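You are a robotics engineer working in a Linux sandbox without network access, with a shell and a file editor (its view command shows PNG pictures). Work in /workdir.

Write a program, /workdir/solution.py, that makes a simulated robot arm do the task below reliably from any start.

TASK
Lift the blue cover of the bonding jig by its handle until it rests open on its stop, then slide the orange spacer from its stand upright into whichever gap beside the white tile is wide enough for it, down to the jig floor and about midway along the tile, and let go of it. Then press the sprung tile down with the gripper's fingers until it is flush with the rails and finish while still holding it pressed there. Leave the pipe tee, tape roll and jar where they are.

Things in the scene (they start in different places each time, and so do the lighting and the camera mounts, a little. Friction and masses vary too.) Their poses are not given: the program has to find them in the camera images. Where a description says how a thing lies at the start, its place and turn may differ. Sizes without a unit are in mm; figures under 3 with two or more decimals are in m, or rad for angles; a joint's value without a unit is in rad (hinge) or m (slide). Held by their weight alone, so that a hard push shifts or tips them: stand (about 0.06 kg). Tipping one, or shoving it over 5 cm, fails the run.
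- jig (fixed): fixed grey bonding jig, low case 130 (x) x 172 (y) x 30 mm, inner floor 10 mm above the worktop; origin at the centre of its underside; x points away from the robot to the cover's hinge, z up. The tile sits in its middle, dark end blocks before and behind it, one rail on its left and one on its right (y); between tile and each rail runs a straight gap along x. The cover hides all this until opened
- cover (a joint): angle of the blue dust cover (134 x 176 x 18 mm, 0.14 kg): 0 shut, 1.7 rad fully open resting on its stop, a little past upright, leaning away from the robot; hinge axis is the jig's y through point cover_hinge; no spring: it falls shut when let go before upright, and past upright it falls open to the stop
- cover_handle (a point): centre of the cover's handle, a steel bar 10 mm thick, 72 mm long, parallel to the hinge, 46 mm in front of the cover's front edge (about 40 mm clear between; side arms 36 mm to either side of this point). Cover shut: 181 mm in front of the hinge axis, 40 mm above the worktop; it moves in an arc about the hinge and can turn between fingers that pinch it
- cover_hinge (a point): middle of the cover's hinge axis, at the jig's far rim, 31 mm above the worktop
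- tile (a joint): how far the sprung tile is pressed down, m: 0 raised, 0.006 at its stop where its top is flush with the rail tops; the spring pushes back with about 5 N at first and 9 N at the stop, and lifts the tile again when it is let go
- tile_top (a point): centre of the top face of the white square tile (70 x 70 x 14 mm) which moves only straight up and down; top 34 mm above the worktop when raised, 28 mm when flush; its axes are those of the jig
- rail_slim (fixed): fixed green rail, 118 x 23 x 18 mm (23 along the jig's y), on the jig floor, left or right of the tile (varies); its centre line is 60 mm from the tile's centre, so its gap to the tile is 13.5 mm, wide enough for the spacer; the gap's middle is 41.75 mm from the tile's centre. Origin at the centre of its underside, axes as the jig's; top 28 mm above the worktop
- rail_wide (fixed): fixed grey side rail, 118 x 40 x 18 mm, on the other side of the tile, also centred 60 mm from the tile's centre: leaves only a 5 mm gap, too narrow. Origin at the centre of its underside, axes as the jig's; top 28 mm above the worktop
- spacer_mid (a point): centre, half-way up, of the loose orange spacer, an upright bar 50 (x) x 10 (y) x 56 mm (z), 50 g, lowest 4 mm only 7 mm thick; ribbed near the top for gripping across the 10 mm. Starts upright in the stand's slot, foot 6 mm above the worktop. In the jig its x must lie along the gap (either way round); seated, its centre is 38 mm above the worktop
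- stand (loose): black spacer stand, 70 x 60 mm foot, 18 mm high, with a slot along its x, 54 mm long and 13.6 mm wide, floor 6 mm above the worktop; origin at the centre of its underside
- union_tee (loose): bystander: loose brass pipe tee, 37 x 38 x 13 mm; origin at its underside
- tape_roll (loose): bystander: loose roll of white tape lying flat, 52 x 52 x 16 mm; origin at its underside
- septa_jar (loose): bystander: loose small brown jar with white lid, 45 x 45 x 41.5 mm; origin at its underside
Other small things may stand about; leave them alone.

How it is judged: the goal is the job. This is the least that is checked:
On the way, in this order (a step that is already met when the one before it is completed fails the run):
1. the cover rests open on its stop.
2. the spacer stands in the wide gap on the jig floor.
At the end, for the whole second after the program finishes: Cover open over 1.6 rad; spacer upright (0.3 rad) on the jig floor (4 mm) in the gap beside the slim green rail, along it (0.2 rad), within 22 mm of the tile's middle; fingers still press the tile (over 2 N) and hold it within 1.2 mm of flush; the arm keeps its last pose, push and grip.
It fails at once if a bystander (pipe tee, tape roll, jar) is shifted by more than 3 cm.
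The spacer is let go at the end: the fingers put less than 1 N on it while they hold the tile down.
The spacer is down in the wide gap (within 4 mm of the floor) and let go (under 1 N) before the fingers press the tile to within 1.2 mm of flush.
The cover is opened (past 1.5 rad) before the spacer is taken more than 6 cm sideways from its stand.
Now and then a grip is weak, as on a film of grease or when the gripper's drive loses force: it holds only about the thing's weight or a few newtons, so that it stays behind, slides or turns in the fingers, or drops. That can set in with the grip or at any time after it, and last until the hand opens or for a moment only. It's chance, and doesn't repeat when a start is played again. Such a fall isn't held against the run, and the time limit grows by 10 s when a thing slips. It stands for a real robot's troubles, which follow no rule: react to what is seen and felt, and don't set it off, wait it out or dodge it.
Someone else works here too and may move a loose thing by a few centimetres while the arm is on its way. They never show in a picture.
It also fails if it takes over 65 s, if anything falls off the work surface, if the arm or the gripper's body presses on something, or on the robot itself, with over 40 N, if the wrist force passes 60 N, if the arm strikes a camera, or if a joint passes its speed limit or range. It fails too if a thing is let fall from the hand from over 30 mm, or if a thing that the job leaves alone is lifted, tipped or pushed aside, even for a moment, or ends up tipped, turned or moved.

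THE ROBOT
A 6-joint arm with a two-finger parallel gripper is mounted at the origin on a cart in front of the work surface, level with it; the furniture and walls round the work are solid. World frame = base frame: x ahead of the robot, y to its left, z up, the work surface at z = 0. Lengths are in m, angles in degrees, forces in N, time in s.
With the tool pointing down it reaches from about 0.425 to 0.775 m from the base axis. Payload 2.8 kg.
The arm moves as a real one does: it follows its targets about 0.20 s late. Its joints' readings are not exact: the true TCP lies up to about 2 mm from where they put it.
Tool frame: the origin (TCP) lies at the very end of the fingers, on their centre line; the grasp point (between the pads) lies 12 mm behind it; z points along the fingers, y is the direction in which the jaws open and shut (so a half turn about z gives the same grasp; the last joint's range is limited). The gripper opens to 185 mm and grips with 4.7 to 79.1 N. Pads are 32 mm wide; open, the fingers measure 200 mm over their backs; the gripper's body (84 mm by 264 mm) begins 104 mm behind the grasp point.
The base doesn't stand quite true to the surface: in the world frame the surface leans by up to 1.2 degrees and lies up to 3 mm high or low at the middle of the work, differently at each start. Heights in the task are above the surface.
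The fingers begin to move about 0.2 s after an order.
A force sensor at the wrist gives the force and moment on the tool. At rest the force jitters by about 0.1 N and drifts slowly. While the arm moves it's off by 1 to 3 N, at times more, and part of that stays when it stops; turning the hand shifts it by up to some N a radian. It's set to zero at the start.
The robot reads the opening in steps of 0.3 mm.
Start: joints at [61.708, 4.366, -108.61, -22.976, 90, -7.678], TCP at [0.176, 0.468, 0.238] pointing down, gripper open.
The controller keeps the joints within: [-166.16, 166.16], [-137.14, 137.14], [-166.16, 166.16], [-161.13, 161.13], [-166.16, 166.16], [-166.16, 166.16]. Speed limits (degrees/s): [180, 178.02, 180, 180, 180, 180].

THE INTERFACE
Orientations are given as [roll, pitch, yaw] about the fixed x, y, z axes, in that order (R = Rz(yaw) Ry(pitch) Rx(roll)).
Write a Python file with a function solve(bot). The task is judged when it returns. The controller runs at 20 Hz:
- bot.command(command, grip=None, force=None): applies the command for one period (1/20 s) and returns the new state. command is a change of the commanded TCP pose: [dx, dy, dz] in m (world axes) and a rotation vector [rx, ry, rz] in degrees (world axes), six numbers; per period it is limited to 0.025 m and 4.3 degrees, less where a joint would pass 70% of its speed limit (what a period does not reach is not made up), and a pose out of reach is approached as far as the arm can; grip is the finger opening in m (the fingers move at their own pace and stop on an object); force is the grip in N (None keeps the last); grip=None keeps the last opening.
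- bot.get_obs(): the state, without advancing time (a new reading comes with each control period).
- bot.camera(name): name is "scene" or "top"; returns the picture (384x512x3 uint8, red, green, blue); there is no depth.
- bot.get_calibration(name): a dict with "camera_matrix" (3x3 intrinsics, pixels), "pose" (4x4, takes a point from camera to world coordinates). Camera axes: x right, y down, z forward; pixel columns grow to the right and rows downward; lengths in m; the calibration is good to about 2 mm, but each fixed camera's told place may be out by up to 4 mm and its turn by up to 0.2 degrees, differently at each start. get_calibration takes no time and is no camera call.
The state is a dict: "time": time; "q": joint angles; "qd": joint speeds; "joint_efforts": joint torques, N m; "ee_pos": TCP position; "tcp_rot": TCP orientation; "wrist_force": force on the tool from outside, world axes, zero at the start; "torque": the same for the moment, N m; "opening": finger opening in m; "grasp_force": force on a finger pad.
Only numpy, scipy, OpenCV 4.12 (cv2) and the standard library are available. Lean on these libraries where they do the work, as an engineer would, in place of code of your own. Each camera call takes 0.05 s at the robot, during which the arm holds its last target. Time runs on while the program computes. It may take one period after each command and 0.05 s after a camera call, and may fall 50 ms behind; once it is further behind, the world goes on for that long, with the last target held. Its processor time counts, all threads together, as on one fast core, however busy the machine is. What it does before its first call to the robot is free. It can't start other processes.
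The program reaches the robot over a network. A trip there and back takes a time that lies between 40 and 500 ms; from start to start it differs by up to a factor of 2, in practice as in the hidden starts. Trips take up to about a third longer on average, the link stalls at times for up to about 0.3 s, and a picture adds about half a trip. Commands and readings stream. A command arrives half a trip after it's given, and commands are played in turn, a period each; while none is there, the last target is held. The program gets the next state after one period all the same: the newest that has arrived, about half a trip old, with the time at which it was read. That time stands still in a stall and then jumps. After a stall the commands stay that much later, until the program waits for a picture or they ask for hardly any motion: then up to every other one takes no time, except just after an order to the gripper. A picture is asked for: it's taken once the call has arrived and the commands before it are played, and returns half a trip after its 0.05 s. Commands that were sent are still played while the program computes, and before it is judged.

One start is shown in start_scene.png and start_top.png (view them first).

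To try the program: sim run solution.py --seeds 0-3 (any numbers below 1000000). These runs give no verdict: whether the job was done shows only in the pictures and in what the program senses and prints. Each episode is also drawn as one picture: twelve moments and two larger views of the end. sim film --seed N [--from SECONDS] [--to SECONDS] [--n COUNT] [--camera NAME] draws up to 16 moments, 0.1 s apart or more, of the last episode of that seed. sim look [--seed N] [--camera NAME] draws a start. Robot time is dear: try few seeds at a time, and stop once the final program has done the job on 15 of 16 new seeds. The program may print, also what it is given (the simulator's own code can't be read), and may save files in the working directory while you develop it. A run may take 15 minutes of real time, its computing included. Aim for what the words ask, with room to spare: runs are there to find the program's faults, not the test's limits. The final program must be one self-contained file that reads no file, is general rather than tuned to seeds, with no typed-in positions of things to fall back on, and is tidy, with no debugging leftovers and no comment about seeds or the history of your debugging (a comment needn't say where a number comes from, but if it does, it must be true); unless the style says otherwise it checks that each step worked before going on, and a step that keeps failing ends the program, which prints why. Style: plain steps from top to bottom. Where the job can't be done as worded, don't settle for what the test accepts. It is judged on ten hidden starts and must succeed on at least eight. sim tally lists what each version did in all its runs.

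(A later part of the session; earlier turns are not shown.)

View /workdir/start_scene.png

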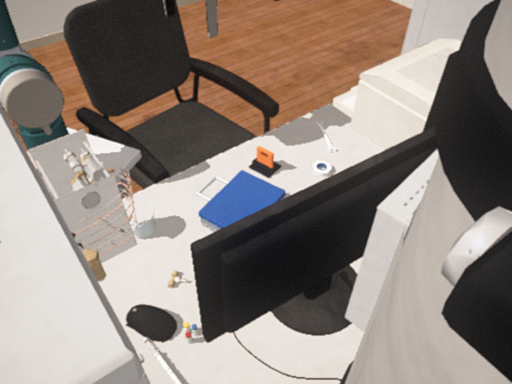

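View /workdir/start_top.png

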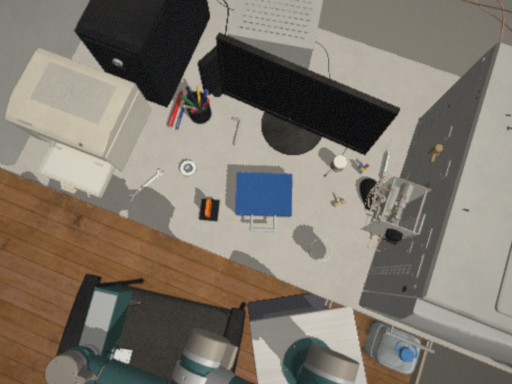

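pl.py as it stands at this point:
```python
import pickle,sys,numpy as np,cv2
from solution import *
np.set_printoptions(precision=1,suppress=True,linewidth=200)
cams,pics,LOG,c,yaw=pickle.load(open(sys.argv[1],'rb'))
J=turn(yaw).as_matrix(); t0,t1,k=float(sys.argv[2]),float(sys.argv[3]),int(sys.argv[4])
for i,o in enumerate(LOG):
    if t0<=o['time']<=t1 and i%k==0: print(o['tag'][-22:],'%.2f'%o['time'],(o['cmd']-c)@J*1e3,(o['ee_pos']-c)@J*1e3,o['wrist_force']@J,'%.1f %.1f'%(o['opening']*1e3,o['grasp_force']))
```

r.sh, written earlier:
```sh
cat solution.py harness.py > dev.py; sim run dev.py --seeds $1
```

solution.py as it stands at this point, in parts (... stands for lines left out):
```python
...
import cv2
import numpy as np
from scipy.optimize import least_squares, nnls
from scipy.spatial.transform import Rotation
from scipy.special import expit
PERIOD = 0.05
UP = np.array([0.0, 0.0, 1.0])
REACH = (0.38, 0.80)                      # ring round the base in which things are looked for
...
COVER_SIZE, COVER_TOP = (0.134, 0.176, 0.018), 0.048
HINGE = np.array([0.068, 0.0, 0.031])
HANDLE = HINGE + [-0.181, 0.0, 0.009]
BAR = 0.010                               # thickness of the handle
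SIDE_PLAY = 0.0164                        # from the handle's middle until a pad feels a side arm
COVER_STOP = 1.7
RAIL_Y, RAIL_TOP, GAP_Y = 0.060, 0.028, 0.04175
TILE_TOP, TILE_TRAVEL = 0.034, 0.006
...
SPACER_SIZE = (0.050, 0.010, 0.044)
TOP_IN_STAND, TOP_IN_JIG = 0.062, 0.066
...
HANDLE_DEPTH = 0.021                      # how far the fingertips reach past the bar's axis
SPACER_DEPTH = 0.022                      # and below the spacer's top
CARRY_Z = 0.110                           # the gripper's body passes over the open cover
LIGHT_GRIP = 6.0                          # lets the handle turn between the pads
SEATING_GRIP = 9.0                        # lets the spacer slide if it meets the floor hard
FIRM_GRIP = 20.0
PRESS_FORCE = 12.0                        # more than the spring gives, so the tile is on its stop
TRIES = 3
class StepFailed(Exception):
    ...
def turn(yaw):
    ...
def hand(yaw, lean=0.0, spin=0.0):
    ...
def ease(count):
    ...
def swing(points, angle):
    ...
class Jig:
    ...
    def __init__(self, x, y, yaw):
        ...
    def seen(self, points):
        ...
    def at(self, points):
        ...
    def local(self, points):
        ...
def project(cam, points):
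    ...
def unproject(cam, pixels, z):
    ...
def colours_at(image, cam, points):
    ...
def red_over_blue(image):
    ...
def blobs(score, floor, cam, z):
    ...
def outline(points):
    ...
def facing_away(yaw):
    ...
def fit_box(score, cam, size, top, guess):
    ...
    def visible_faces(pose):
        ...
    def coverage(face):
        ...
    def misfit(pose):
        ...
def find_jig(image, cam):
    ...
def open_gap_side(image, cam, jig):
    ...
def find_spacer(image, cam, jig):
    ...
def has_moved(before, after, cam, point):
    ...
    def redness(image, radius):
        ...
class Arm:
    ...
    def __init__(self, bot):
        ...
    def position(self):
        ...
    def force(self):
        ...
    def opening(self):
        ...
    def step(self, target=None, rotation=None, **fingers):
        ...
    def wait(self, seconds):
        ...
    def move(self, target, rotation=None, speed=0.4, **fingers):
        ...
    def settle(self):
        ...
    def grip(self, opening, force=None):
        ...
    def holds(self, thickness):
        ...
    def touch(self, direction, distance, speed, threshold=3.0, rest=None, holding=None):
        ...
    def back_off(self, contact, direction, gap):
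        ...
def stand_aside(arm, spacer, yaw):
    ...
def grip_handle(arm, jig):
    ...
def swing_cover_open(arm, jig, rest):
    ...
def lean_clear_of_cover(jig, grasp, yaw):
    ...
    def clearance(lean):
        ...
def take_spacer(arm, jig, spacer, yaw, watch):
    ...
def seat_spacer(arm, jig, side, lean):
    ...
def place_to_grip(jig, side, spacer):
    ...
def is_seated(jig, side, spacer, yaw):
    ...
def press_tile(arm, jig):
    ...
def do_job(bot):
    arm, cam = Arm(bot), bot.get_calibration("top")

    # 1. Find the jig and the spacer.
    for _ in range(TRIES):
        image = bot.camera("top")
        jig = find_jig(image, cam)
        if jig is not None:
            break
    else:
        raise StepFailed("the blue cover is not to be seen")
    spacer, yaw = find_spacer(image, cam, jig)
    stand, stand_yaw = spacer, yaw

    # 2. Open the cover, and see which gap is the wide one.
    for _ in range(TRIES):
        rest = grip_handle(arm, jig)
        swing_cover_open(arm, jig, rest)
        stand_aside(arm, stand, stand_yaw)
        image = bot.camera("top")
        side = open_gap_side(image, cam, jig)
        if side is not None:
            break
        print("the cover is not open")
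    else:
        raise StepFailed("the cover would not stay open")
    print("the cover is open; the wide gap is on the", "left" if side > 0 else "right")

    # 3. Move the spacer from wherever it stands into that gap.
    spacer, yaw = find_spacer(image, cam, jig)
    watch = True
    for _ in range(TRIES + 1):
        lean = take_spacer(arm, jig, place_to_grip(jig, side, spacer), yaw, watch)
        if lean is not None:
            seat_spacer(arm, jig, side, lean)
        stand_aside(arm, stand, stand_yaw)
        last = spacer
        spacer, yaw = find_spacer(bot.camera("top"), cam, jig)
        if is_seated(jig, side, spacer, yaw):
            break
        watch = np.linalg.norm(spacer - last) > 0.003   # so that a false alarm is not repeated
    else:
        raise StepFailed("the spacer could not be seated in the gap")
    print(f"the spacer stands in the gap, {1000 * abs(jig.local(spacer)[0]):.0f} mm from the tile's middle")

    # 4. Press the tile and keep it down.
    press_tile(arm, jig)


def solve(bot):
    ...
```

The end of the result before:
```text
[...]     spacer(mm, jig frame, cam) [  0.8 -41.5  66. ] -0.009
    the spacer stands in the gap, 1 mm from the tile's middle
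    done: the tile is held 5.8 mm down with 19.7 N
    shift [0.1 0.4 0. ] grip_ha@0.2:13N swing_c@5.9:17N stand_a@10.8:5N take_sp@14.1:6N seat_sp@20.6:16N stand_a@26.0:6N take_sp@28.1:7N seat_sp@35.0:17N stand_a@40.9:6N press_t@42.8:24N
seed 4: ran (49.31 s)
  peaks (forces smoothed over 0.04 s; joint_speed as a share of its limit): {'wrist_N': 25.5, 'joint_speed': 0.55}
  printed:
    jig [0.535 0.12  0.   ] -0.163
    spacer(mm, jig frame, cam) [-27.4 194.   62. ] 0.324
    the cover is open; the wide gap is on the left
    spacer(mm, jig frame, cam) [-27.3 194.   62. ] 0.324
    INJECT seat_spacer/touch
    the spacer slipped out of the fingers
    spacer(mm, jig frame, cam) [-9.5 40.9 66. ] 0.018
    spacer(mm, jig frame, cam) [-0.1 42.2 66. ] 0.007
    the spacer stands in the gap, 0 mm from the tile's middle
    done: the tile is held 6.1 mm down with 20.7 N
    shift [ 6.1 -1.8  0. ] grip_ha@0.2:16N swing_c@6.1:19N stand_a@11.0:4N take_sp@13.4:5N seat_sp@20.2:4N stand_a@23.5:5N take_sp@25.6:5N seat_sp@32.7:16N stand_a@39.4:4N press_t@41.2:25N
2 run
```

```bash
cd /workdir; sed -n '1,45p;185,460p' solution.py; awk 'length>120' solution.py
```

```text
"""Open the bonding jig, stand the spacer in the wide gap and hold the tile down.

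The top camera finds the jig and the spacer.  Its calibration is too coarse for
the gap, so the fingers feel for the handle and the difference corrects every
later sighting.  Lengths are in m, angles in rad, forces in N.
"""
import cv2
import numpy as np
from scipy.optimize import least_squares, nnls
from scipy.spatial.transform import Rotation
from scipy.special import expit

PERIOD = 0.05
UP = np.array([0.0, 0.0, 1.0])
REACH = (0.38, 0.80)                      # ring round the base in which things are looked for

# The jig, in its own frame.
COVER_SIZE, COVER_TOP = (0.134, 0.176, 0.018), 0.048
HINGE = np.array([0.068, 0.0, 0.031])
HANDLE = HINGE + [-0.181, 0.0, 0.009]
BAR = 0.010                               # thickness of the handle
SIDE_PLAY = 0.0164                        # from the handle's middle until a pad feels a side arm
COVER_STOP = 1.7
RAIL_Y, RAIL_TOP, GAP_Y = 0.060, 0.028, 0.04175
TILE_TOP, TILE_TRAVEL = 0.034, 0.006

# The spacer: the part that shows above the stand, and its top in the stand and in the jig.
SPACER_SIZE = (0.050, 0.010, 0.044)
TOP_IN_STAND, TOP_IN_JIG = 0.062, 0.066

# How the hand works.
HANDLE_DEPTH = 0.021                      # how far the fingertips reach past the bar's axis
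SPACER_DEPTH = 0.022                      # and below the spacer's top
CARRY_Z = 0.110                           # the gripper's body passes over the open cover
LIGHT_GRIP = 6.0                          # lets the handle turn between the pads
SEATING_GRIP = 9.0                        # lets the spacer slide if it meets the floor hard
FIRM_GRIP = 20.0
PRESS_FORCE = 12.0                        # more than the spring gives, so the tile is on its stop
TRIES = 3


class StepFailed(Exception):
    pass


        rail = [[x, side * RAIL_Y, RAIL_TOP] for x in np.linspace(-0.05, 0.05, 11)]
        red, green, blue = colours_at(image, cam, jig.seen(rail)).T
        if np.mean(green > 1.15 * np.maximum(red, blue) + 3) > 0.3:
            return side
    return None


def find_spacer(image, cam, jig):
    """The middle of the upright spacer's top, in the arm's frame, and its yaw."""
    orange = red_over_blue(image)
    # Wood and brass have the spacer's hue too, but are far less vivid.
    hsv = cv2.cvtColor(image, cv2.COLOR_RGB2HSV)
    vivid = orange * hsv[..., 1] / 255 * (cv2.inRange(hsv, (4, 0, 0), (24, 255, 255)) > 0)
    for points in blobs(vivid, 35, cam, TOP_IN_STAND):
        centre, heading, length, width = outline(points)
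        if 0.040 < length < 0.075:
            break
    else:
        raise StepFailed("the spacer is not to be seen")
    if width > 0.032:
        raise StepFailed("the spacer lies on its side, where it cannot be gripped across its thickness")
    in_jig = np.all(np.abs(jig.local(np.r_[centre, 0] + jig.shift)[:2]) < np.array(COVER_SIZE[:2]) / 2)
    top = TOP_IN_JIG if in_jig else TOP_IN_STAND
    x, y, yaw = fit_box(orange, cam, SPACER_SIZE, top, [*centre, heading])
    return np.array([x, y, top]) + jig.shift, facing_away(yaw)


def has_moved(before, after, cam, point):
    """Whether the orange thing at `point` has changed its place between two pictures."""
    u, v = np.rint(project(cam, point)).astype(int)
    half, search = 14, 24

    def redness(image, radius):
        patch = cv2.getRectSubPix(image, (2 * radius + 1, 2 * radius + 1), (float(u), float(v)))
        return red_over_blue(patch) / (patch.sum(axis=2, dtype=np.float32) + 60)

    match = cv2.matchTemplate(redness(after, half + search), redness(before, half), cv2.TM_CCOEFF_NORMED)
    return np.linalg.norm(np.subtract(cv2.minMaxLoc(match)[3], search)) > 1.5


# ---------------------------------------------------------------- moving

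class Arm:
    """Keeps the commanded pose and the newest reading."""

    def __init__(self, bot):
        self.bot, self.state = bot, bot.get_obs()
        self.target = self.position
        self.rotation = Rotation.from_euler("xyz", self.state["tcp_rot"], degrees=True)

    @property
    def position(self):
        return np.array(self.state["ee_pos"])

    @property
    def force(self):
        return np.array(self.state["wrist_force"])

    @property
    def opening(self):
        return self.state["opening"]

    def step(self, target=None, rotation=None, **fingers):
        target = self.target if target is None else target
        rotation = self.rotation if rotation is None else rotation
        change = np.r_[target - self.target, (rotation * self.rotation.inv()).as_rotvec(degrees=True)]
        self.state = self.bot.command(change, **fingers)
        self.target, self.rotation = target, rotation

    def wait(self, seconds):
        """Hold still until the readings are this much newer."""
        end = self.state["time"] + seconds - PERIOD / 2
        while self.state["time"] < end:
            self.step()

    def move(self, target, rotation=None, speed=0.4, **fingers):
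        start, first = self.target, self.rotation
        twist = np.zeros(3) if rotation is None else (rotation * first.inv()).as_rotvec()
        distance = np.linalg.norm(target - start)
        seconds = max(np.pi / 2 * distance / speed, np.pi / 2 * np.linalg.norm(twist) / 1.35,
                      2 * np.sqrt(distance), 2 * PERIOD)
        for share in ease(int(np.ceil(seconds / PERIOD))):
            self.step(start + share * (target - start), Rotation.from_rotvec(share * twist) * first, **fingers)
            fingers = {}

    def settle(self):
        """Wait for the arm to catch up with its target."""
        self.wait(0.25)
        for _ in range(30):
            if np.linalg.norm(self.position - self.target) < 0.003 and np.abs(self.state["qd"]).max() < 1.2:
                return
            self.step()
        if np.linalg.norm(self.position - self.target) > 0.008:
            raise StepFailed("the arm is held up on its way")

    def grip(self, opening, force=None):
        """Order the fingers and wait until they have stopped."""
        self.step(grip=opening, force=force)
        start, began = self.opening, self.state["time"]
        while self.state["time"] < began + 2.0:
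            last = self.opening
            self.wait(0.1)
            under_way = abs(self.opening - start) > 0.001 or self.state["time"] > began + 0.9
            if under_way and abs(self.opening - last) < 0.0005:
                return

    def holds(self, thickness):
        return abs(self.opening - thickness) < 0.004

    def touch(self, direction, distance, speed, threshold=3.0, rest=None, holding=None):
        """Creep until something pushes back, and return the TCP's place then.

        Returns None after `distance`, or once a thing of thickness `holding` is lost.
        The target never runs more than a few mm ahead of the arm, which bounds
        the force however late the readings come.
        """
        rest = self.force if rest is None else rest
        end = self.target @ direction + distance
        give_up = self.state["time"] + 3 * distance / speed + 2.0
        lead = 0.0028 + 0.13 * speed
        while self.state["time"] < give_up and self.position @ direction < end - 0.001:
            room = min(end, self.position @ direction + lead) - self.target @ direction
            self.step(self.target + direction * np.clip(room, 0.0, speed * PERIOD))
            if (rest - self.force) @ direction > threshold:
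                return self.position
            if holding is not None and not self.holds(holding):
                break
        return None

    def back_off(self, contact, direction, gap):
        """Put the target `gap` short of a contact that was met moving in `direction`."""
        self.step(self.target + direction * ((contact - self.target) @ direction - gap))


# ---------------------------------------------------------------- the steps

def stand_aside(arm, spacer, yaw):
    """Wait to the left of the spacer, where the arm hides neither it nor the jig from the cameras."""
    bearing = np.arctan2(spacer[1], spacer[0]) + 0.42
    arm.move(np.array([0.5 * np.cos(bearing), 0.5 * np.sin(bearing), 0.16]), hand(yaw))
    arm.wait(0.2)


def grip_handle(arm, jig):
    """Pinch the handle, and correct the jig's place by where the fingers find it."""
    grasp = HANDLE - HANDLE_DEPTH * UP
    arm.move(jig.at(grasp + [0, 0.003, 0.07]), hand(jig.yaw, spin=np.pi / 2), grip=0.044, force=LIGHT_GRIP)
    arm.move(jig.at(grasp + [0, 0.003, 0]), speed=0.15)
    arm.settle()

    side_arm = arm.touch(jig.y, 0.03, speed=0.015)
    if side_arm is None:
        raise StepFailed("the fingers did not find the handle's side arm")
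    jig.shift = jig.shift + jig.y * (jig.local(side_arm)[1] - SIDE_PLAY)
    arm.move(jig.at(grasp))
    arm.settle()

    # Off centre, the fingers stop early with one of them on the bar; the wrist force tells which.
    rest = arm.force
    arm.grip(0.0, LIGHT_GRIP)
    if arm.opening < BAR / 2:
        raise StepFailed("the fingers closed without meeting the handle")
    off_centre = np.sign((arm.force - rest) @ jig.x) * (arm.opening - BAR) / 2
    jig.shift = jig.shift + jig.x * (jig.local(arm.position)[0] + off_centre - HANDLE[0])
    arm.move(jig.at(grasp))
    return rest


def swing_cover_open(arm, jig, rest):
    """Lead the handle along its arc to the stop and let go; break off if it slips out."""
    give = 0.0
    for angle in (COVER_STOP - 0.03) * ease(70):
        bar = swing(HANDLE, angle)
        outward = turn(jig.yaw).apply(bar - HINGE) / np.linalg.norm(bar - HINGE)
        # Yield to any pull along the cover: the true hinge lies a little off, and the bar rolls on the pads.
        pull = (arm.force - rest) @ outward
        give += np.clip(2e-5 * (pull - np.clip(pull, -2.0, 2.0)), -3e-4, 3e-4)
        # Leaning back as the handle advances keeps the gripper's long body from passing behind the jig.
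        rotation = hand(jig.yaw, 0.55 * (1 - np.cos(angle)), np.pi / 2)
        arm.step(jig.at(bar) + give * outward + rotation.apply(HANDLE_DEPTH * UP), rotation)
        if arm.opening < BAR / 2:
            print("the handle slipped out of the fingers")
            break
    arm.wait(0.2)
    arm.grip(0.045)
    arm.move(arm.target - arm.rotation.apply(0.05 * UP) + 0.01 * UP)


def lean_clear_of_cover(jig, grasp, yaw):
    """The least backward lean that keeps the gripper's body off the open cover when gripping at `grasp`."""
    edge = [[-COVER_SIZE[0] / 2, y, z] for y in np.linspace(-0.088, 0.088, 12) for z in (0.030, COVER_TOP)]
    handle = [[x, y, HANDLE[2]] for x in (HANDLE[0] - 0.005, -0.09) for y in np.linspace(-0.04, 0.04, 5)]
    cover = jig.at(swing(edge + handle, COVER_STOP))

    def clearance(lean):
        x, y, z = hand(yaw, lean).inv().apply(cover - grasp).T
        return min(np.max([np.abs(x) - 0.042, np.abs(y) - 0.132, z + 0.116], axis=0).min(), 0.015)

    return max((0.07, 0.17, 0.27, 0.37, 0.47), key=clearance)


def take_spacer(arm, jig, spacer, yaw, watch):
    """Grip the spacer and lift it.  Returns the hand's lean, or None if it has to be looked for again.

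    The hand hides the spacer from the top camera, so with `watch` the scene
    camera checks that nobody has moved it meanwhile.
    """
    grasp = spacer - SPACER_DEPTH * UP
    lean = lean_clear_of_cover(jig, grasp, yaw)
    above = np.r_[grasp[:2], CARRY_Z]
    scene = arm.bot.get_calibration("scene")
    before = arm.bot.camera("scene")
    arm.move(above, hand(yaw, lean), grip=0.05)
    arm.move(spacer + 0.02 * UP)
    arm.settle()
    if watch and has_moved(before, arm.bot.camera("scene"), scene, grasp):
        print("the spacer has been moved")
        arm.move(above)
        return None

    if arm.touch(-UP, arm.target[2] - grasp[2], speed=0.03, threshold=4.0) is not None:
        print("the fingers met something on the way down to the spacer")
        arm.move(above)
        return None
    arm.grip(0.0, FIRM_GRIP)
    if not arm.holds(SPACER_SIZE[1]):
        print("the fingers did not close on the spacer")
        arm.grip(0.05)
        arm.move(above)
        return None
    arm.move(above, speed=0.12)
    arm.wait(0.2)
    if not arm.holds(SPACER_SIZE[1]):
        print("the spacer stayed behind")
        return None
    return lean


def seat_spacer(arm, jig, side, lean):
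    """Carry the spacer over the gap, lower it onto the floor, let go and rise."""
    seat = jig.at([0.0, side * GAP_Y, TOP_IN_JIG - SPACER_DEPTH])
    above = np.r_[seat[:2], CARRY_Z]
    x, y, _ = jig.local(arm.target)
    if x > 0.03:                          # come round the front of the open cover
        arm.move(jig.at([0.0, y, CARRY_Z]))
    arm.move(above, hand(jig.yaw, lean), speed=0.25)
    arm.move(seat + 0.046 * UP, force=SEATING_GRIP)
    arm.settle()

    # The search ends short of the tile, as a weak grip slides without ever feeling the floor.
    floor = arm.touch(-UP, 0.046 + 0.008, speed=0.018, holding=SPACER_SIZE[1])
    if floor is not None:
        arm.back_off(floor, -UP, 0.0005)
        arm.wait(0.2)
    if not arm.holds(SPACER_SIZE[1]):
        print("the spacer slipped out of the fingers")
    arm.grip(0.03)
    arm.move(above, speed=0.2)


def place_to_grip(jig, side, spacer):
    """A spacer that leans in the gap is gripped on the gap's centre line, which sets it straight."""
    x, y, z = jig.local(spacer)
    if abs(x) < COVER_SIZE[0] / 2 and abs(y - side * GAP_Y) < 0.018:
        return jig.at([x, side * GAP_Y, z])
    return spacer


def is_seated(jig, side, spacer, yaw):
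    x, y, _ = jig.local(spacer)
    return abs(x) < 0.008 and abs(y - side * GAP_Y) < 0.007 and abs(facing_away(yaw - jig.yaw)) < 0.15


def press_tile(arm, jig):
    """Press the tile onto its stop with the shut fingers and stay there."""
    arm.move(jig.at([0.0, 0.0, CARRY_Z]), hand(jig.yaw, 0.07), grip=0.0, force=FIRM_GRIP)
```

```bash
cd /workdir; python - <<'E'
s=open('solution.py').read()
a=s.index('    if arm.opening < BAR / 2:\n        raise'); b=s.index('def swing_cover_open')
s=s[:a]+'''    for _ in range(TRIES):
        if arm.opening < BAR / 2:
            raise StepFailed("the fingers closed without meeting the handle")
        off_centre = np.sign((arm.force - rest) @ jig.x) * (arm.opening - BAR) / 2
        jig.shift = jig.shift + jig.x * (jig.local(arm.position)[0] + off_centre - HANDLE[0])
        arm.move(jig.at(grasp))
        arm.settle()
        if arm.holds(BAR):
            return rest
    raise StepFailed("the fingers would not centre on the handle")


'''+s[b:]
s=s.replace('''    """Pinch the handle, and correct the jig's place by where the fingers find it."""''','''    """Pinch the handle and correct the jig's place by where it is felt.  Returns the unloaded wrist force."""''')
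open('solution.py','w').write(s)
E
sim run solution.py --seeds 100-115 | grep -v "printed:"
```

```text
seed 100: ran (40.96 s)
  peaks (forces smoothed over 0.04 s; joint_speed as a share of its limit): {'wrist_N': 25.06, 'joint_speed': 0.48}
    the cover is open; the wide gap is on the right
    the spacer stands in the gap, 1 mm from the tile's middle
    done: the tile is held 6.1 mm down with 19.8 N
seed 101: ran (38.53 s)
  peaks (forces smoothed over 0.04 s; joint_speed as a share of its limit): {'wrist_N': 24.29, 'joint_speed': 0.6}
    the cover is open; the wide gap is on the left
    the spacer stands in the gap, 1 mm from the tile's middle
    done: the tile is held 5.9 mm down with 19.7 N
seed 102: ran (38.15 s)
  peaks (forces smoothed over 0.04 s; joint_speed as a share of its limit): {'wrist_N': 25.08, 'joint_speed': 0.5}
    the cover is open; the wide gap is on the left
    the spacer stands in the gap, 1 mm from the tile's middle
    done: the tile is held 6.1 mm down with 19.2 N
seed 103: ran (41.26 s)
  peaks (forces smoothed over 0.04 s; joint_speed as a share of its limit): {'wrist_N': 24.92, 'joint_speed': 0.63}
    the cover is open; the wide gap is on the right
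    the spacer stands in the gap, 0 mm from the tile's middle
    done: the tile is held 5.9 mm down with 20.1 N
seed 104: ran (38.84 s)
  peaks (forces smoothed over 0.04 s; joint_speed as a share of its limit): {'wrist_N': 24.09, 'joint_speed': 0.61}
    the cover is open; the wide gap is on the right
    the spacer stands in the gap, 0 mm from the tile's middle
    done: the tile is held 6.2 mm down with 19.3 N
seed 105: ran (37.18 s)
  peaks (forces smoothed over 0.04 s; joint_speed as a share of its limit): {'wrist_N': 24.28, 'joint_speed': 0.62}
    the cover is open; the wide gap is on the left
    the spacer stands in the gap, 1 mm from the tile's middle
    done: the tile is held 6.2 mm down with 19.8 N
seed 106: ran (41.23 s)
  peaks (forces smoothed over 0.04 s; joint_speed as a share of its limit): {'wrist_N': 27.52, 'joint_speed': 0.51}
    the cover is open; the wide gap is on the right
    the spacer stands in the gap, 0 mm from the tile's middle
    done: the tile is held 6.1 mm down with 22.6 N
seed 107: ran (39.35 s)
  peaks (forces smoothed over 0.04 s; joint_speed as a share of its limit): {'wrist_N': 23.95, 'joint_speed': 0.59}
    the cover is open; the wide gap is on the left
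    the spacer stands in the gap, 0 mm from the tile's middle
    done: the tile is held 6.2 mm down with 19.4 N
seed 108: ran (37.38 s)
  peaks (forces smoothed over 0.04 s; joint_speed as a share of its limit): {'wrist_N': 22.97, 'joint_speed': 0.61}
    the cover is open; the wide gap is on the left
    the spacer stands in the gap, 1 mm from the tile's middle
    done: the tile is held 6.2 mm down with 18.5 N
seed 109: ran (29.97 s)
  peaks (forces smoothed over 0.04 s; joint_speed as a share of its limit): {'wrist_N': 15.2, 'joint_speed': 0.48}
    the cover is open; the wide gap is on the right
    stopped: the spacer lies on its side, where it cannot be gripped across its thickness
seed 110: ran (38.4 s)
  peaks (forces smoothed over 0.04 s; joint_speed as a share of its limit): {'wrist_N': 23.52, 'joint_speed': 0.6}
    the cover is open; the wide gap is on the right
    the spacer stands in the gap, 1 mm from the tile's middle
    done: the tile is held 6.0 mm down with 18.5 N
seed 111: ran (39.06 s)
  peaks (forces smoothed over 0.04 s; joint_speed as a share of its limit): {'wrist_N': 22.84, 'joint_speed': 0.6}
    the cover is open; the wide gap is on the right
    the spacer stands in the gap, 1 mm from the tile's middle
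    done: the tile is held 5.9 mm down with 18.6 N
seed 112: ran (37.32 s)
  peaks (forces smoothed over 0.04 s; joint_speed as a share of its limit): {'wrist_N': 23.58, 'joint_speed': 0.57}
    the cover is open; the wide gap is on the right
    the spacer stands in the gap, 2 mm from the tile's middle
    done: the tile is held 5.8 mm down with 18.7 N
seed 113: ran (36.64 s)
  peaks (forces smoothed over 0.04 s; joint_speed as a share of its limit): {'wrist_N': 24.55, 'joint_speed': 0.52}
    the cover is open; the wide gap is on the left
    the spacer stands in the gap, 0 mm from the tile's middle
    done: the tile is held 5.8 mm down with 19.5 N
seed 114: ran (37.64 s)
  peaks (forces smoothed over 0.04 s; joint_speed as a share of its limit): {'wrist_N': 23.76, 'joint_speed': 0.58}
    the cover is open; the wide gap is on the right
    the spacer stands in the gap, 1 mm from the tile's middle
    done: the tile is held 6.0 mm down with 18.7 N
seed 115: ran (39.42 s)
  peaks (forces smoothed over 0.04 s; joint_speed as a share of its limit): {'wrist_N': 24.82, 'joint_speed': 0.58}
    the cover is open; the wide gap is on the left
    the spacer stands in the gap, 0 mm from the tile's middle
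    done: the tile is held 6.2 mm down with 19.2 N
seed 100 drawn, picture: /workdir/pics/film_72_100.png
seed 101 drawn, picture: /workdir/pics/film_72_101.png
seed 102 drawn, picture: /workdir/pics/film_72_102.png
seed 103 drawn, picture: /workdir/pics/film_72_103.png
seed 104 drawn, picture: /workdir/pics/film_72_104.png
seed 105 drawn, picture: /workdir/pics/film_72_105.png
seed 106 drawn, picture: /workdir/pics/film_72_106.png
seed 107 drawn, picture: /workdir/pics/film_72_107.png
seed 108 drawn, picture: /workdir/pics/film_72_108.png
seed 109 drawn, picture: /workdir/pics/film_72_109.png
seed 110 drawn, picture: /workdir/pics/film_72_110.png
seed 111 drawn, picture: /workdir/pics/film_72_111.png
seed 112 drawn, picture: /workdir/pics/film_72_112.png
seed 113 drawn, picture: /workdir/pics/film_72_113.png
seed 114 drawn, picture: /workdir/pics/film_72_114.png
seed 115 drawn, picture: /workdir/pics/film_72_115.png
16 run
```

View /workdir/pics/film_72_109.png

```bash
cd /workdir; sim film --seed 109 --from 18 --to 27 --n 16 --camera scene; python -c "
import cv2,numpy as np
T=[]
for s in range(100,116):
    i=cv2.imread(f'pics/film_72_{s}.png')[675:]
    t=cv2.resize(np.hstack([i[150:330,180:420],i[110:290,780:1020]]),None,fx=1.05,fy=1.05); cv2.putText(t,str(s),(4,18),0,.6,(0,255,255),2); T.append(t)
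cv2.imwrite('m.png',np.vstack([np.hstack(T[k:k+4]) for k in range(0,16,4)]))"
```

View /workdir/m.png

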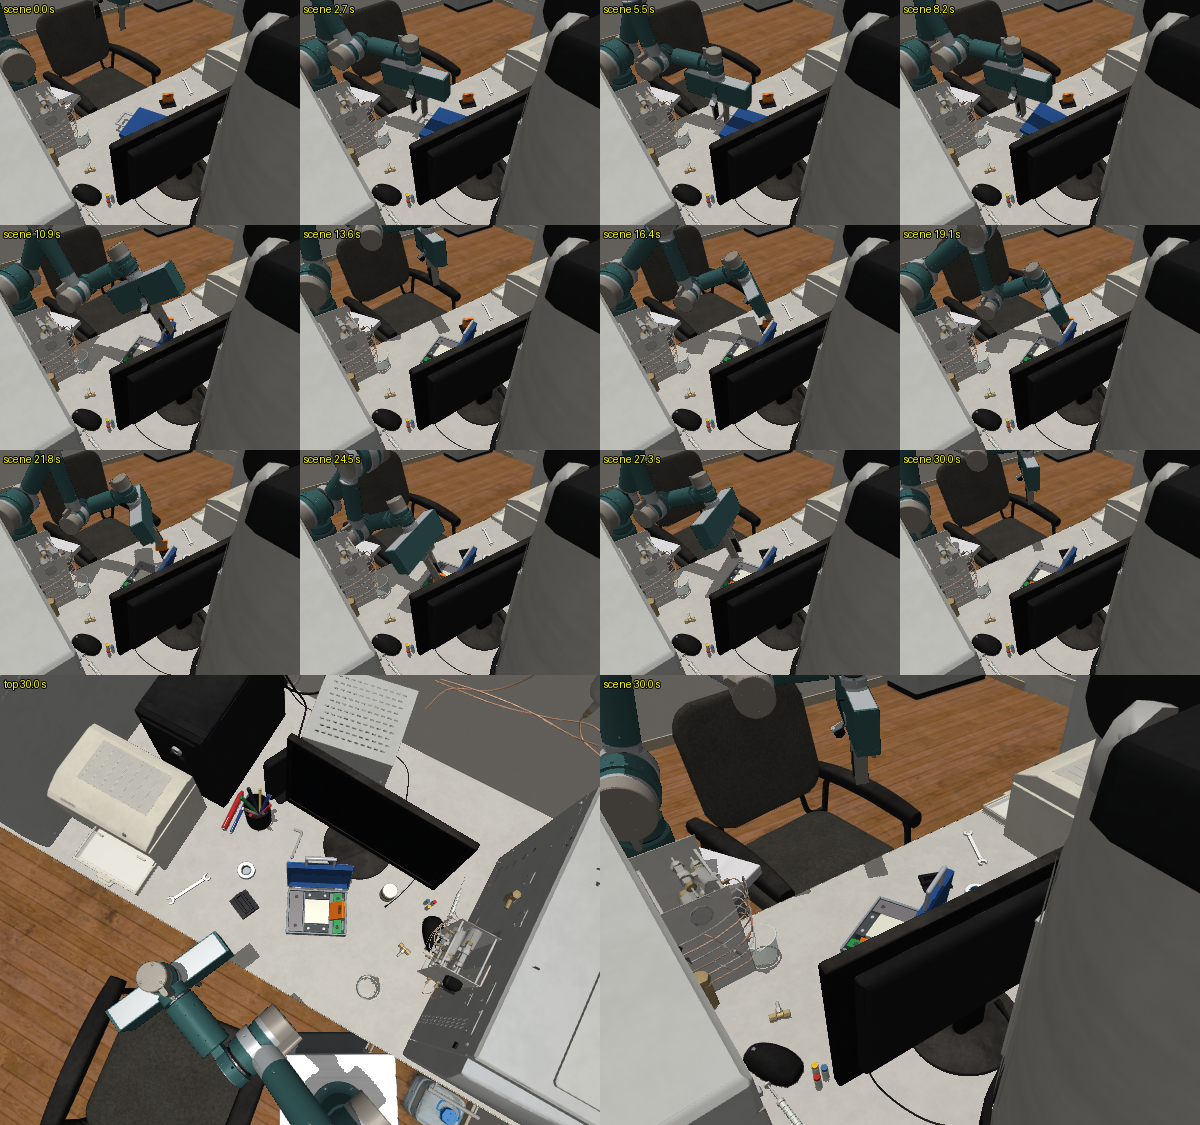

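```text
picture: /workdir/pics/part_0_109.png
```

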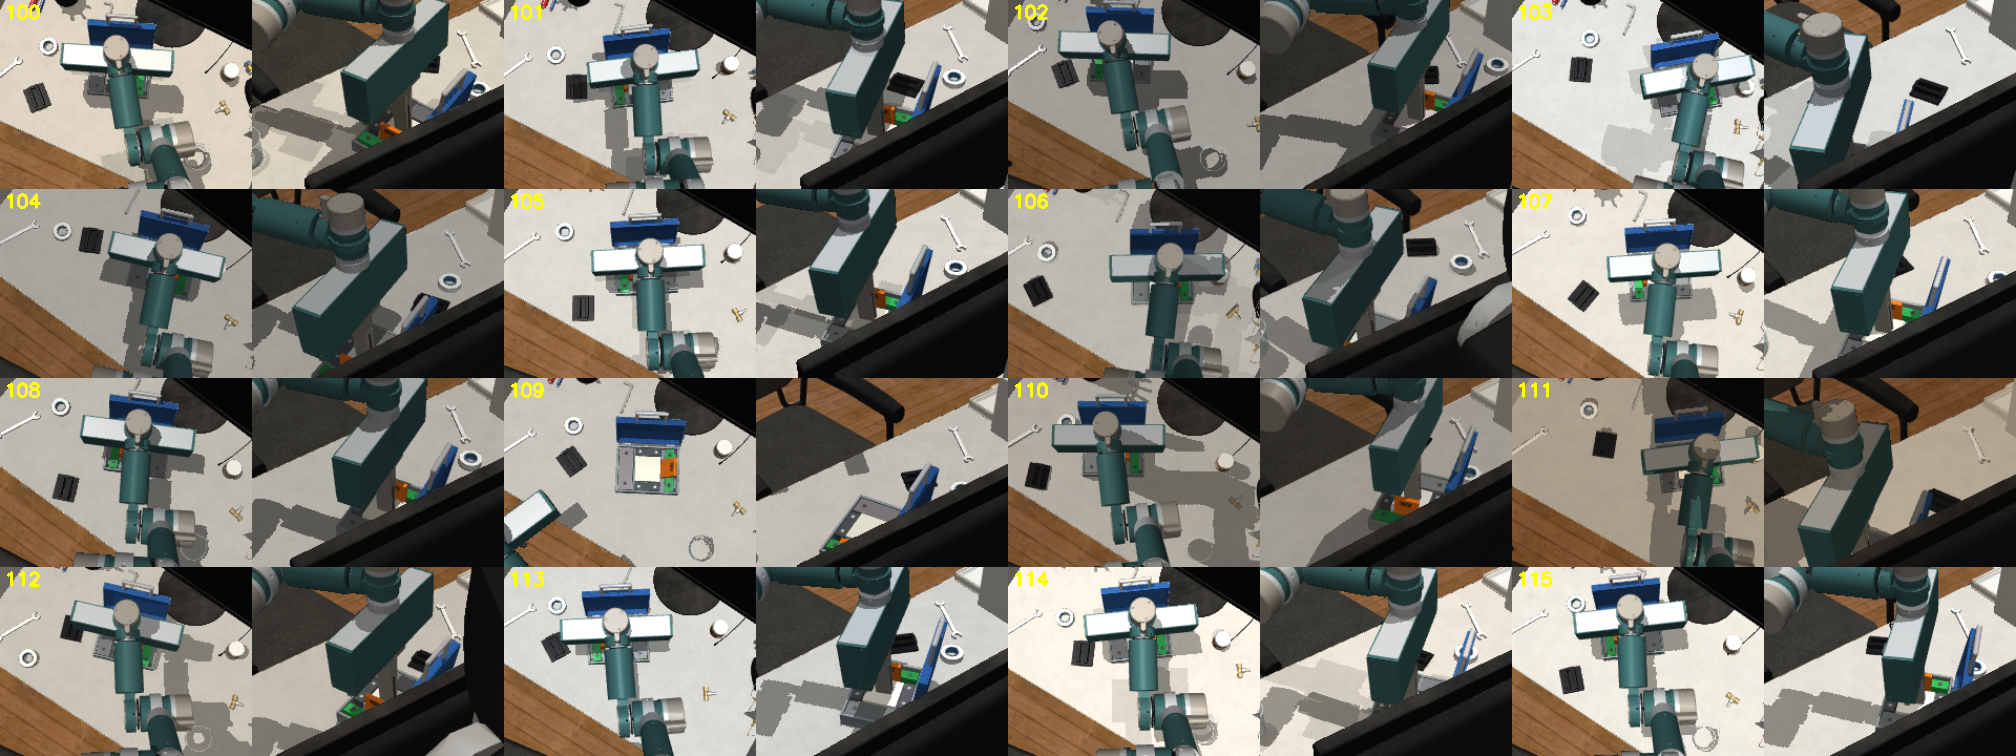

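```bash
cd /workdir; sh r.sh 109; f=$(ls -t d/r_* | head -1); echo $f; python pl.py $f 17.5 28 2 | cut -c1-130
```

View /workdir/pics/part_0_109.png

```text
seed 109: ran (29.97 s)
  peaks (forces smoothed over 0.04 s; joint_speed as a share of its limit): {'wrist_N': 15.2, 'joint_speed': 0.48}
    jig [0.541 0.049 0.   ] -0.042
    spacer(mm, jig frame, cam) [ 17.9 210.8  62. ] 0.694
    the cover is open; the wide gap is on the right
    spacer(mm, jig frame, cam) [ 17.9 210.8  62. ] 0.694
    stopped: the spacer lies on its side, where it cannot be gripped across its thickness
    shift [3.9 5.6 0. ] grip_ha@0.2:15N swing_c@7.0:16N stand_a@12.1:2N take_sp@14.4:3N seat_sp@21.0:5N stand_a@26.6:3N
1 run
d/r_0.541_0.049.pkl
take_spacer/touch 17.52 [ 17.9 210.8  62.8] [ 18.2 211.3  68.6] [-0.1  0.5  0.1] 49.9 0.0
take_spacer/touch 17.62 [ 17.9 210.8  60.9] [ 18.2 211.3  66.6] [-0.2  0.6 -0.1] 49.9 0.0
take_spacer/touch 17.73 [ 17.9 210.8  59.1] [ 18.2 211.2  64.9] [0.1 0.5 0.1] 49.9 0.0
take_spacer/touch 17.82 [ 17.9 210.8  57.4] [ 18.2 211.3  63.2] [-0.1  0.3  0.1] 49.9 0.0
take_spacer/touch 17.93 [ 17.9 210.8  55.6] [ 18.2 211.2  61.3] [ 0.2  0.4 -0. ] 49.9 0.0
take_spacer/touch 18.02 [ 17.9 210.8  53.7] [ 18.2 211.2  59.5] [-0.2  0.3 -0.2] 49.9 0.0
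take_spacer/touch 18.12 [ 17.9 210.8  52. ] [ 18.2 211.2  57.8] [-0.   0.3  0.2] 49.9 0.0
take_spacer/touch 18.23 [ 17.9 210.8  50.2] [ 18.2 211.3  56. ] [ 0.1  0.4 -0.1] 49.9 0.0
take_spacer/touch 18.32 [ 17.9 210.8  48.5] [ 18.2 211.2  54.2] [-0.4  0.6  0.2] 49.9 0.0
take_spacer/touch 18.43 [ 17.9 210.8  46.6] [ 18.2 211.3  52.4] [-0.2  0.3 -0.3] 49.9 0.0
take_spacer/touch 18.52 [ 17.9 210.8  44.8] [ 18.2 211.3  50.7] [ 0.   0.4 -0.1] 49.9 0.0
take_spacer/touch 18.62 [ 17.9 210.8  43.1] [ 18.2 211.3  48.9] [-0.   0.5  0. ] 49.9 0.0
take_spacer/touch 18.73 [ 17.9 210.8  41.3] [ 18.2 211.2  47.1] [-0.   0.5 -0.2] 49.9 0.0
take_spacer/touch 18.82 [ 17.9 210.8  40. ] [ 18.2 211.2  45.3] [-0.1  0.4  0.1] 49.9 0.0
take_spacer/touch 18.93 [ 17.9 210.8  40. ] [ 18.2 211.3  43.6] [ 0.2  0.7 -0. ] 49.9 0.0
take_spacer/touch 19.02 [ 17.9 210.8  40. ] [ 18.1 211.2  41.8] [ 0.3  0.8 -0.1] 49.9 0.0
take_spacer/touch 19.12 [ 17.9 210.8  40. ] [ 18.1 211.2  41. ] [-0.1  0.3 -0.3] 49.9 0.0
take_spacer/grip 19.23 [ 17.9 210.8  40. ] [ 18.2 211.3  41. ] [0.2 0.3 0. ] 49.9 0.0
take_spacer/grip/wait 19.32 [ 17.9 210.8  40. ] [ 18.2 211.3  41. ] [0.2 0.4 0. ] 49.9 0.0
take_spacer/grip/wait 19.43 [ 17.9 210.8  40. ] [ 18.2 211.2  40.9] [ 0.1  0.3 -0.1] 49.9 0.0
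take_spacer/grip/wait 19.52 [ 17.9 210.8  40. ] [ 18.2 211.3  40.9] [ 0.   0.4 -0.1] 44.9 0.0
take_spacer/grip/wait 19.62 [ 17.9 210.8  40. ] [ 18.2 211.2  40.8] [ 0.1  0.3 -0.1] 28.1 0.0
take_spacer/grip/wait 19.73 [ 17.9 210.8  40. ] [ 18.2 211.2  40.8] [ 0.7 -1.6  0.4] 10.0 20.4
take_spacer/grip/wait 19.82 [ 17.9 210.8  40. ] [ 18.2 211.3  40.8] [0.1 0.3 0. ] 10.0 20.0
take_spacer/move 19.93 [ 17.9 210.8  41.9] [ 18.2 211.3  40.8] [0.  0.5 0. ] 10.0 20.0
take_spacer/move 20.02 [ 17.9 210.8  47.4] [ 18.2 211.3  40.8] [-0.1  0.5 -0.1] 10.0 20.0
take_spacer/move 20.12 [ 17.9 210.8  55.9] [ 18.2 211.3  40.9] [-0.1  0.6 -1.5] 10.0 20.0
take_spacer/move 20.23 [ 17.9 210.8  66.4] [ 18.8 211.4  43.6] [-0.4  0.1 -1.8] 10.0 20.0
take_spacer/move 20.32 [ 17.9 210.8  77.9] [ 19.9 211.8  51.1] [ 0.2  0.5 -0.5] 10.0 20.0
take_spacer/move 20.43 [ 17.9 210.8  89.1] [ 19.6 211.7  60.3] [-0.6  0.1 -0.9] 10.0 20.0
take_spacer/move 20.52 [ 17.9 210.8  98.7] [ 19.5 211.6  71. ] [-0.1  0.8 -0.4] 10.0 20.0
take_spacer/move 20.62 [ 17.9 210.8 105.8] [ 19.7 211.7  82.3] [-0.3  0.4 -0.2] 10.0 20.0
take_spacer/move 20.73 [ 17.9 210.8 109.5] [ 19.8 211.8  93. ] [-0.4  0.3  0.4] 10.0 20.0
take_spacer/wait 20.82 [ 17.9 210.8 110. ] [ 19.7 211.8 101.8] [-0.3  0.6  0.3] 10.0 20.0
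take_spacer/wait 20.93 [ 17.9 210.8 110. ] [ 19.3 211.6 107.5] [-0.1  0.4 -0. ] 10.0 20.0
seat_spacer/move 21.02 [ 17.9 210.2 110. ] [ 18.8 211.5 109.9] [-0.2  0.4 -0.2] 10.0 20.0
seat_spacer/move 21.12 [ 17.6 205.4 110. ] [ 18.4 211.3 110.2] [ 0.   0.4 -0.6] 10.0 20.0
seat_spacer/move 21.23 [ 16.9 195.9 110. ] [ 18.1 211.  110.2] [ 0.1  0.6 -0.4] 10.0 20.0
seat_spacer/move 21.32 [ 15.9 182.1 110. ] [ 17.1 208.7 109.1] [ 0.3  0.9 -1.2] 10.0 20.0
seat_spacer/move 21.43 [ 14.7 164.6 110. ] [ 16.6 202.5 109.3] [-0.3  0.9 -0.2] 10.0 20.0
seat_spacer/move 21.52 [ 13.2 144.1 110. ] [ 16.4 191.9 110. ] [-0.2  1.1 -0.6] 10.0 20.0
seat_spacer/move 21.62 [ 11.6 121.2 110. ] [ 15.6 177.3 110.3] [-0.2  1.3 -0.8] 10.0 20.0
seat_spacer/move 21.73 [  9.9  96.9 110. ] [ 14.5 159.4 110.3] [ 0.   1.  -0.7] 10.0 20.0
seat_spacer/move 21.82 [  8.1  72.1 110. ] [ 13.2 138.7 110.2] [-0.4  0.7 -1.3] 10.0 20.0
seat_spacer/move 21.93 [  6.4  47.9 110. ] [ 11.6 116.  110.2] [ 0.2  1.4 -0.5] 10.0 20.0
seat_spacer/move 22.02 [  4.7  25.  110. ] [ 10.1  94.1 110.1] [ 1.   1.7 -1. ] 10.0 20.0
seat_spacer/move 22.12 [  3.3   4.4 110. ] [  8.3  69.9 110.1] [ 0.   1.7 -0.4] 10.0 20.0
seat_spacer/move 22.23 [  2.  -13.1 110. ] [  6.5  44.4 110.4] [0.6 0.6 0. ] 10.0 20.0
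seat_spacer/move 22.32 [  1.1 -26.8 110. ] [  5.   22.4 111. ] [ 0.7  0.3 -0.6] 10.0 20.0
seat_spacer/move 22.43 [  0.4 -36.3 110. ] [  3.7   2.7 111.7] [ 0.9  0.8 -1.7] 10.0 20.0
seat_spacer/move 22.52 [  0.  -41.1 110. ] [  2.7 -13.8 112.5] [ 0.9 -0.5 -1. ] 10.0 20.0
seat_spacer/move 22.62 [ -0.  -41.7 108.7] [  1.9 -26.4 112.6] [ 0.6  0.3 -0.6] 10.0 20.0
seat_spacer/move 22.73 [ -0.  -41.7 100. ] [  1.1 -34.6 111.8] [ 0.5  0.9 -0.2] 10.0 9.0
seat_spacer/move 22.82 [ -0.  -41.8  91.3] [  0.9 -38.7 111.1] [0.7 0.9 0. ] 10.0 9.0
eat_spacer/settle/wait 22.93 [ -0.  -41.8  90. ] [  1.  -40.1 107.1] [0.5 0.9 0.8] 10.0 9.0
eat_spacer/settle/wait 23.02 [ -0.  -41.8  90. ] [  0.  -40.6  98.3] [ 0.4  1.3 -1.4] 10.0 9.0
eat_spacer/settle/wait 23.12 [ -0.  -41.8  90. ] [ -1.  -40.8  91.9] [ 0.6  1.4 -1.6] 10.0 9.0
seat_spacer/settle 23.23 [ -0.  -41.8  90. ] [ -1.  -40.9  90.1] [ 0.6  1.3 -0.8] 10.0 9.0
seat_spacer/settle 23.32 [ -0.  -41.8  90. ] [ -0.7 -41.   90.5] [ 0.8  1.2 -0.7] 10.0 9.0
seat_spacer/touch 23.43 [ -0.  -41.8  88.2] [ -0.6 -41.1  90.7] [ 0.6  1.4 -0.5] 10.0 9.0
seat_spacer/touch 23.52 [ -0.  -41.8  86.4] [ -0.5 -41.2  90.6] [ 0.7  1.5 -0.2] 10.0 9.0
seat_spacer/touch 23.62 [ -0.  -41.8  85.2] [ -0.6 -41.2  89.8] [ 0.8  1.2 -0.6] 10.0 9.0
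seat_spacer/touch 23.73 [ -0.  -41.8  83.8] [ -0.6 -41.2  88.1] [ 0.8  1.4 -0.6] 10.0 9.0
seat_spacer/touch 23.82 [ -0.  -41.8  82.2] [ -0.3 -41.3  86.7] [ 0.6  1.5 -0.5] 10.0 9.0
seat_spacer/touch 23.93 [ -0.  -41.8  80.9] [ -0.  -41.3  85.5] [ 0.8  1.6 -0.5] 10.0 9.0
seat_spacer/touch 24.02 [ -0.  -41.8  79.7] [  0.1 -41.3  84.1] [ 0.7  1.6 -0.6] 10.0 9.0
seat_spacer/touch 24.12 [ -0.  -41.8  78.2] [  0.1 -41.3  82.7] [ 0.8  1.3 -0.4] 10.0 9.0
seat_spacer/touch 24.23 [ -0.  -41.8  76.9] [  0.2 -41.3  81.4] [ 0.7  1.  -0.4] 10.0 9.0
seat_spacer/touch 24.32 [ -0.  -41.8  75.7] [  0.2 -41.3  80.1] [ 0.7  1.3 -0.7] 10.0 9.0
seat_spacer/touch 24.43 [ -0.  -41.8  74.3] [  0.2 -41.3  78.8] [ 0.8  1.4 -0.5] 10.0 9.0
seat_spacer/touch 24.52 [ -0.  -41.8  73. ] [  0.2 -41.3  77.5] [ 1.1  1.3 -0.4] 10.0 9.0
seat_spacer/touch 24.62 [ -0.  -41.8  71.7] [  0.2 -41.3  76.2] [ 0.9  1.2 -0.5] 10.0 9.0
seat_spacer/touch 24.73 [ -0.  -41.8  70.4] [  0.2 -41.3  74.8] [ 1.1  1.5 -0.5] 10.0 9.0
seat_spacer/touch 24.82 [ -0.  -41.8  69. ] [  0.2 -41.3  73.5] [ 0.7  1.3 -0.4] 10.0 9.0
seat_spacer/touch 24.93 [ -0.  -41.8  67.7] [  0.2 -41.3  72.2] [ 0.7  1.3 -0.6] 10.0 9.0
seat_spacer/touch 25.02 [ -0.  -41.8  66.5] [  0.2 -41.3  70.9] [ 0.9  1.3 -0.1] 10.0 9.0
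seat_spacer/touch 25.12 [ -0.  -41.8  65.1] [  0.2 -41.3  69.6] [ 0.8  1.1 -0.2] 10.0 9.0
seat_spacer/back_off 25.23 [ -0.  -41.8  69.7] [  0.6 -41.3  68.9] [-0.2  1.6  3.8] 10.0 9.0
seat_spacer/wait 25.32 [ -0.  -41.8  69.7] [  0.7 -41.3  67.8] [0.3 1.2 4.1] 10.0 9.0
seat_spacer/wait 25.43 [ -0.  -41.8  69.7] [  0.8 -41.3  67.8] [-0.5  1.1  3.6] 10.0 9.0
seat_spacer/grip/wait 25.52 [ -0.  -41.8  69.7] [  1.  -41.3  69. ] [-0.1  1.7  3.3] 10.0 9.0
seat_spacer/grip/wait 25.62 [ -0.  -41.8  69.7] [  1.  -41.4  69.7] [ 0.7  1.6 -0.5] 10.0 9.0
seat_spacer/grip/wait 25.72 [ -0.  -41.8  69.7] [  1.2 -41.4  70.3] [ 0.8  1.3 -0.3] 10.0 9.0
seat_spacer/grip/wait 25.82 [ -0.  -41.8  69.7] [  1.3 -41.4  70.8] [ 0.9  1.7 -0.1] 23.1 0.0
seat_spacer/grip/wait 25.93 [ -0.  -41.8  69.7] [  1.2 -41.4  70.9] [ 0.9  1.3 -0.1] 29.0 0.0
seat_spacer/grip/wait 26.02 [ -0.  -41.8  69.7] [  0.7 -41.3  70.7] [ 0.8  1.5 -0.2] 30.0 0.1
seat_spacer/move 26.12 [ -0.  -41.8  70.9] [  0.5 -41.3  70.6] [0.9 1.2 0.1] 30.0 0.1
seat_spacer/move 26.23 [ -0.  -41.8  79.8] [  0.4 -41.3  70.6] [0.9 1.2 0.1] 30.0 0.1
seat_spacer/move 26.32 [ -0.  -41.8  93.3] [  0.1 -41.3  70.7] [ 0.9  1.4 -0.6] 30.0 0.0
seat_spacer/move 26.43 [ -0.  -41.8 105.3] [ -0.4 -41.2  74.4] [ 0.5  1.1 -1.3] 30.0 0.0
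seat_spacer/move 26.52 [ -0.  -41.8 110. ] [ -0.1 -41.3  84. ] [ 0.8  1.2 -0.5] 30.0 0.0
stand_aside/move 26.62 [ -1.9 -38.7 110.4] [  0.5 -41.3  96.4] [0.4 1.6 0.5] 30.0 0.0
stand_aside/move 26.73 [ -7.7 -29.8 111.7] [  1.  -41.4 106.4] [0.7 1.1 0.5] 30.0 0.0
stand_aside/move 26.82 [-17.  -15.3 113.7] [ -0.1 -41.4 110. ] [ 1.2  0.6 -0.3] 30.0 0.0
stand_aside/move 26.93 [-29.7   4.3 116.5] [ -4.1 -36.9 110.4] [ 1.1 -0.2 -0.2] 30.0 0.0
stand_aside/move 27.02 [-45.2  28.3 119.9] [-11.  -26.  111.5] [1.3 0.1 0.3] 30.0 0.0
stand_aside/move 27.12 [-63.1  55.9 123.9] [-20.8 -10.2 113.6] [ 0.6 -0.2 -0. ] 30.0 0.0
stand_aside/move 27.22 [-82.7  86.3 128.2] [-32.4   8.3 116.1] [ 2.  -0.3 -0.1] 30.0 0.0
stand_aside/move 27.32 [-103.3  118.3  132.7] [-48.9  34.7 119.7] [-0.2  1.2  0.4] 30.0 0.0
stand_aside/move 27.43 [-124.3  150.8  137.3] [-68.   62.4 122.5] [0.8 2.  0. ] 30.0 0.0
stand_aside/move 27.52 [-145.   182.8  141.8] [-88.8  92.2 125.2] [1.3 2.2 0.4] 30.0 0.0
stand_aside/move 27.62 [-164.5  213.1  146.1] [-108.6  123.7  129.8] [1.3 2.2 0.2] 30.0 0.0
stand_aside/move 27.73 [-182.4  240.7  150.1] [-128.7  155.5  134.5] [ 0.5  0.9 -0.5] 30.0 0.0
stand_aside/move 27.82 [-197.9  264.8  153.5] [-148.4  186.2  139. ] [ 0.7  1.  -1.9] 30.0 0.0
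stand_aside/move 27.93 [-210.6  284.4  156.3] [-166.8  214.5  143.4] [ 0.6  1.5 -0.5] 30.0 0.0
```

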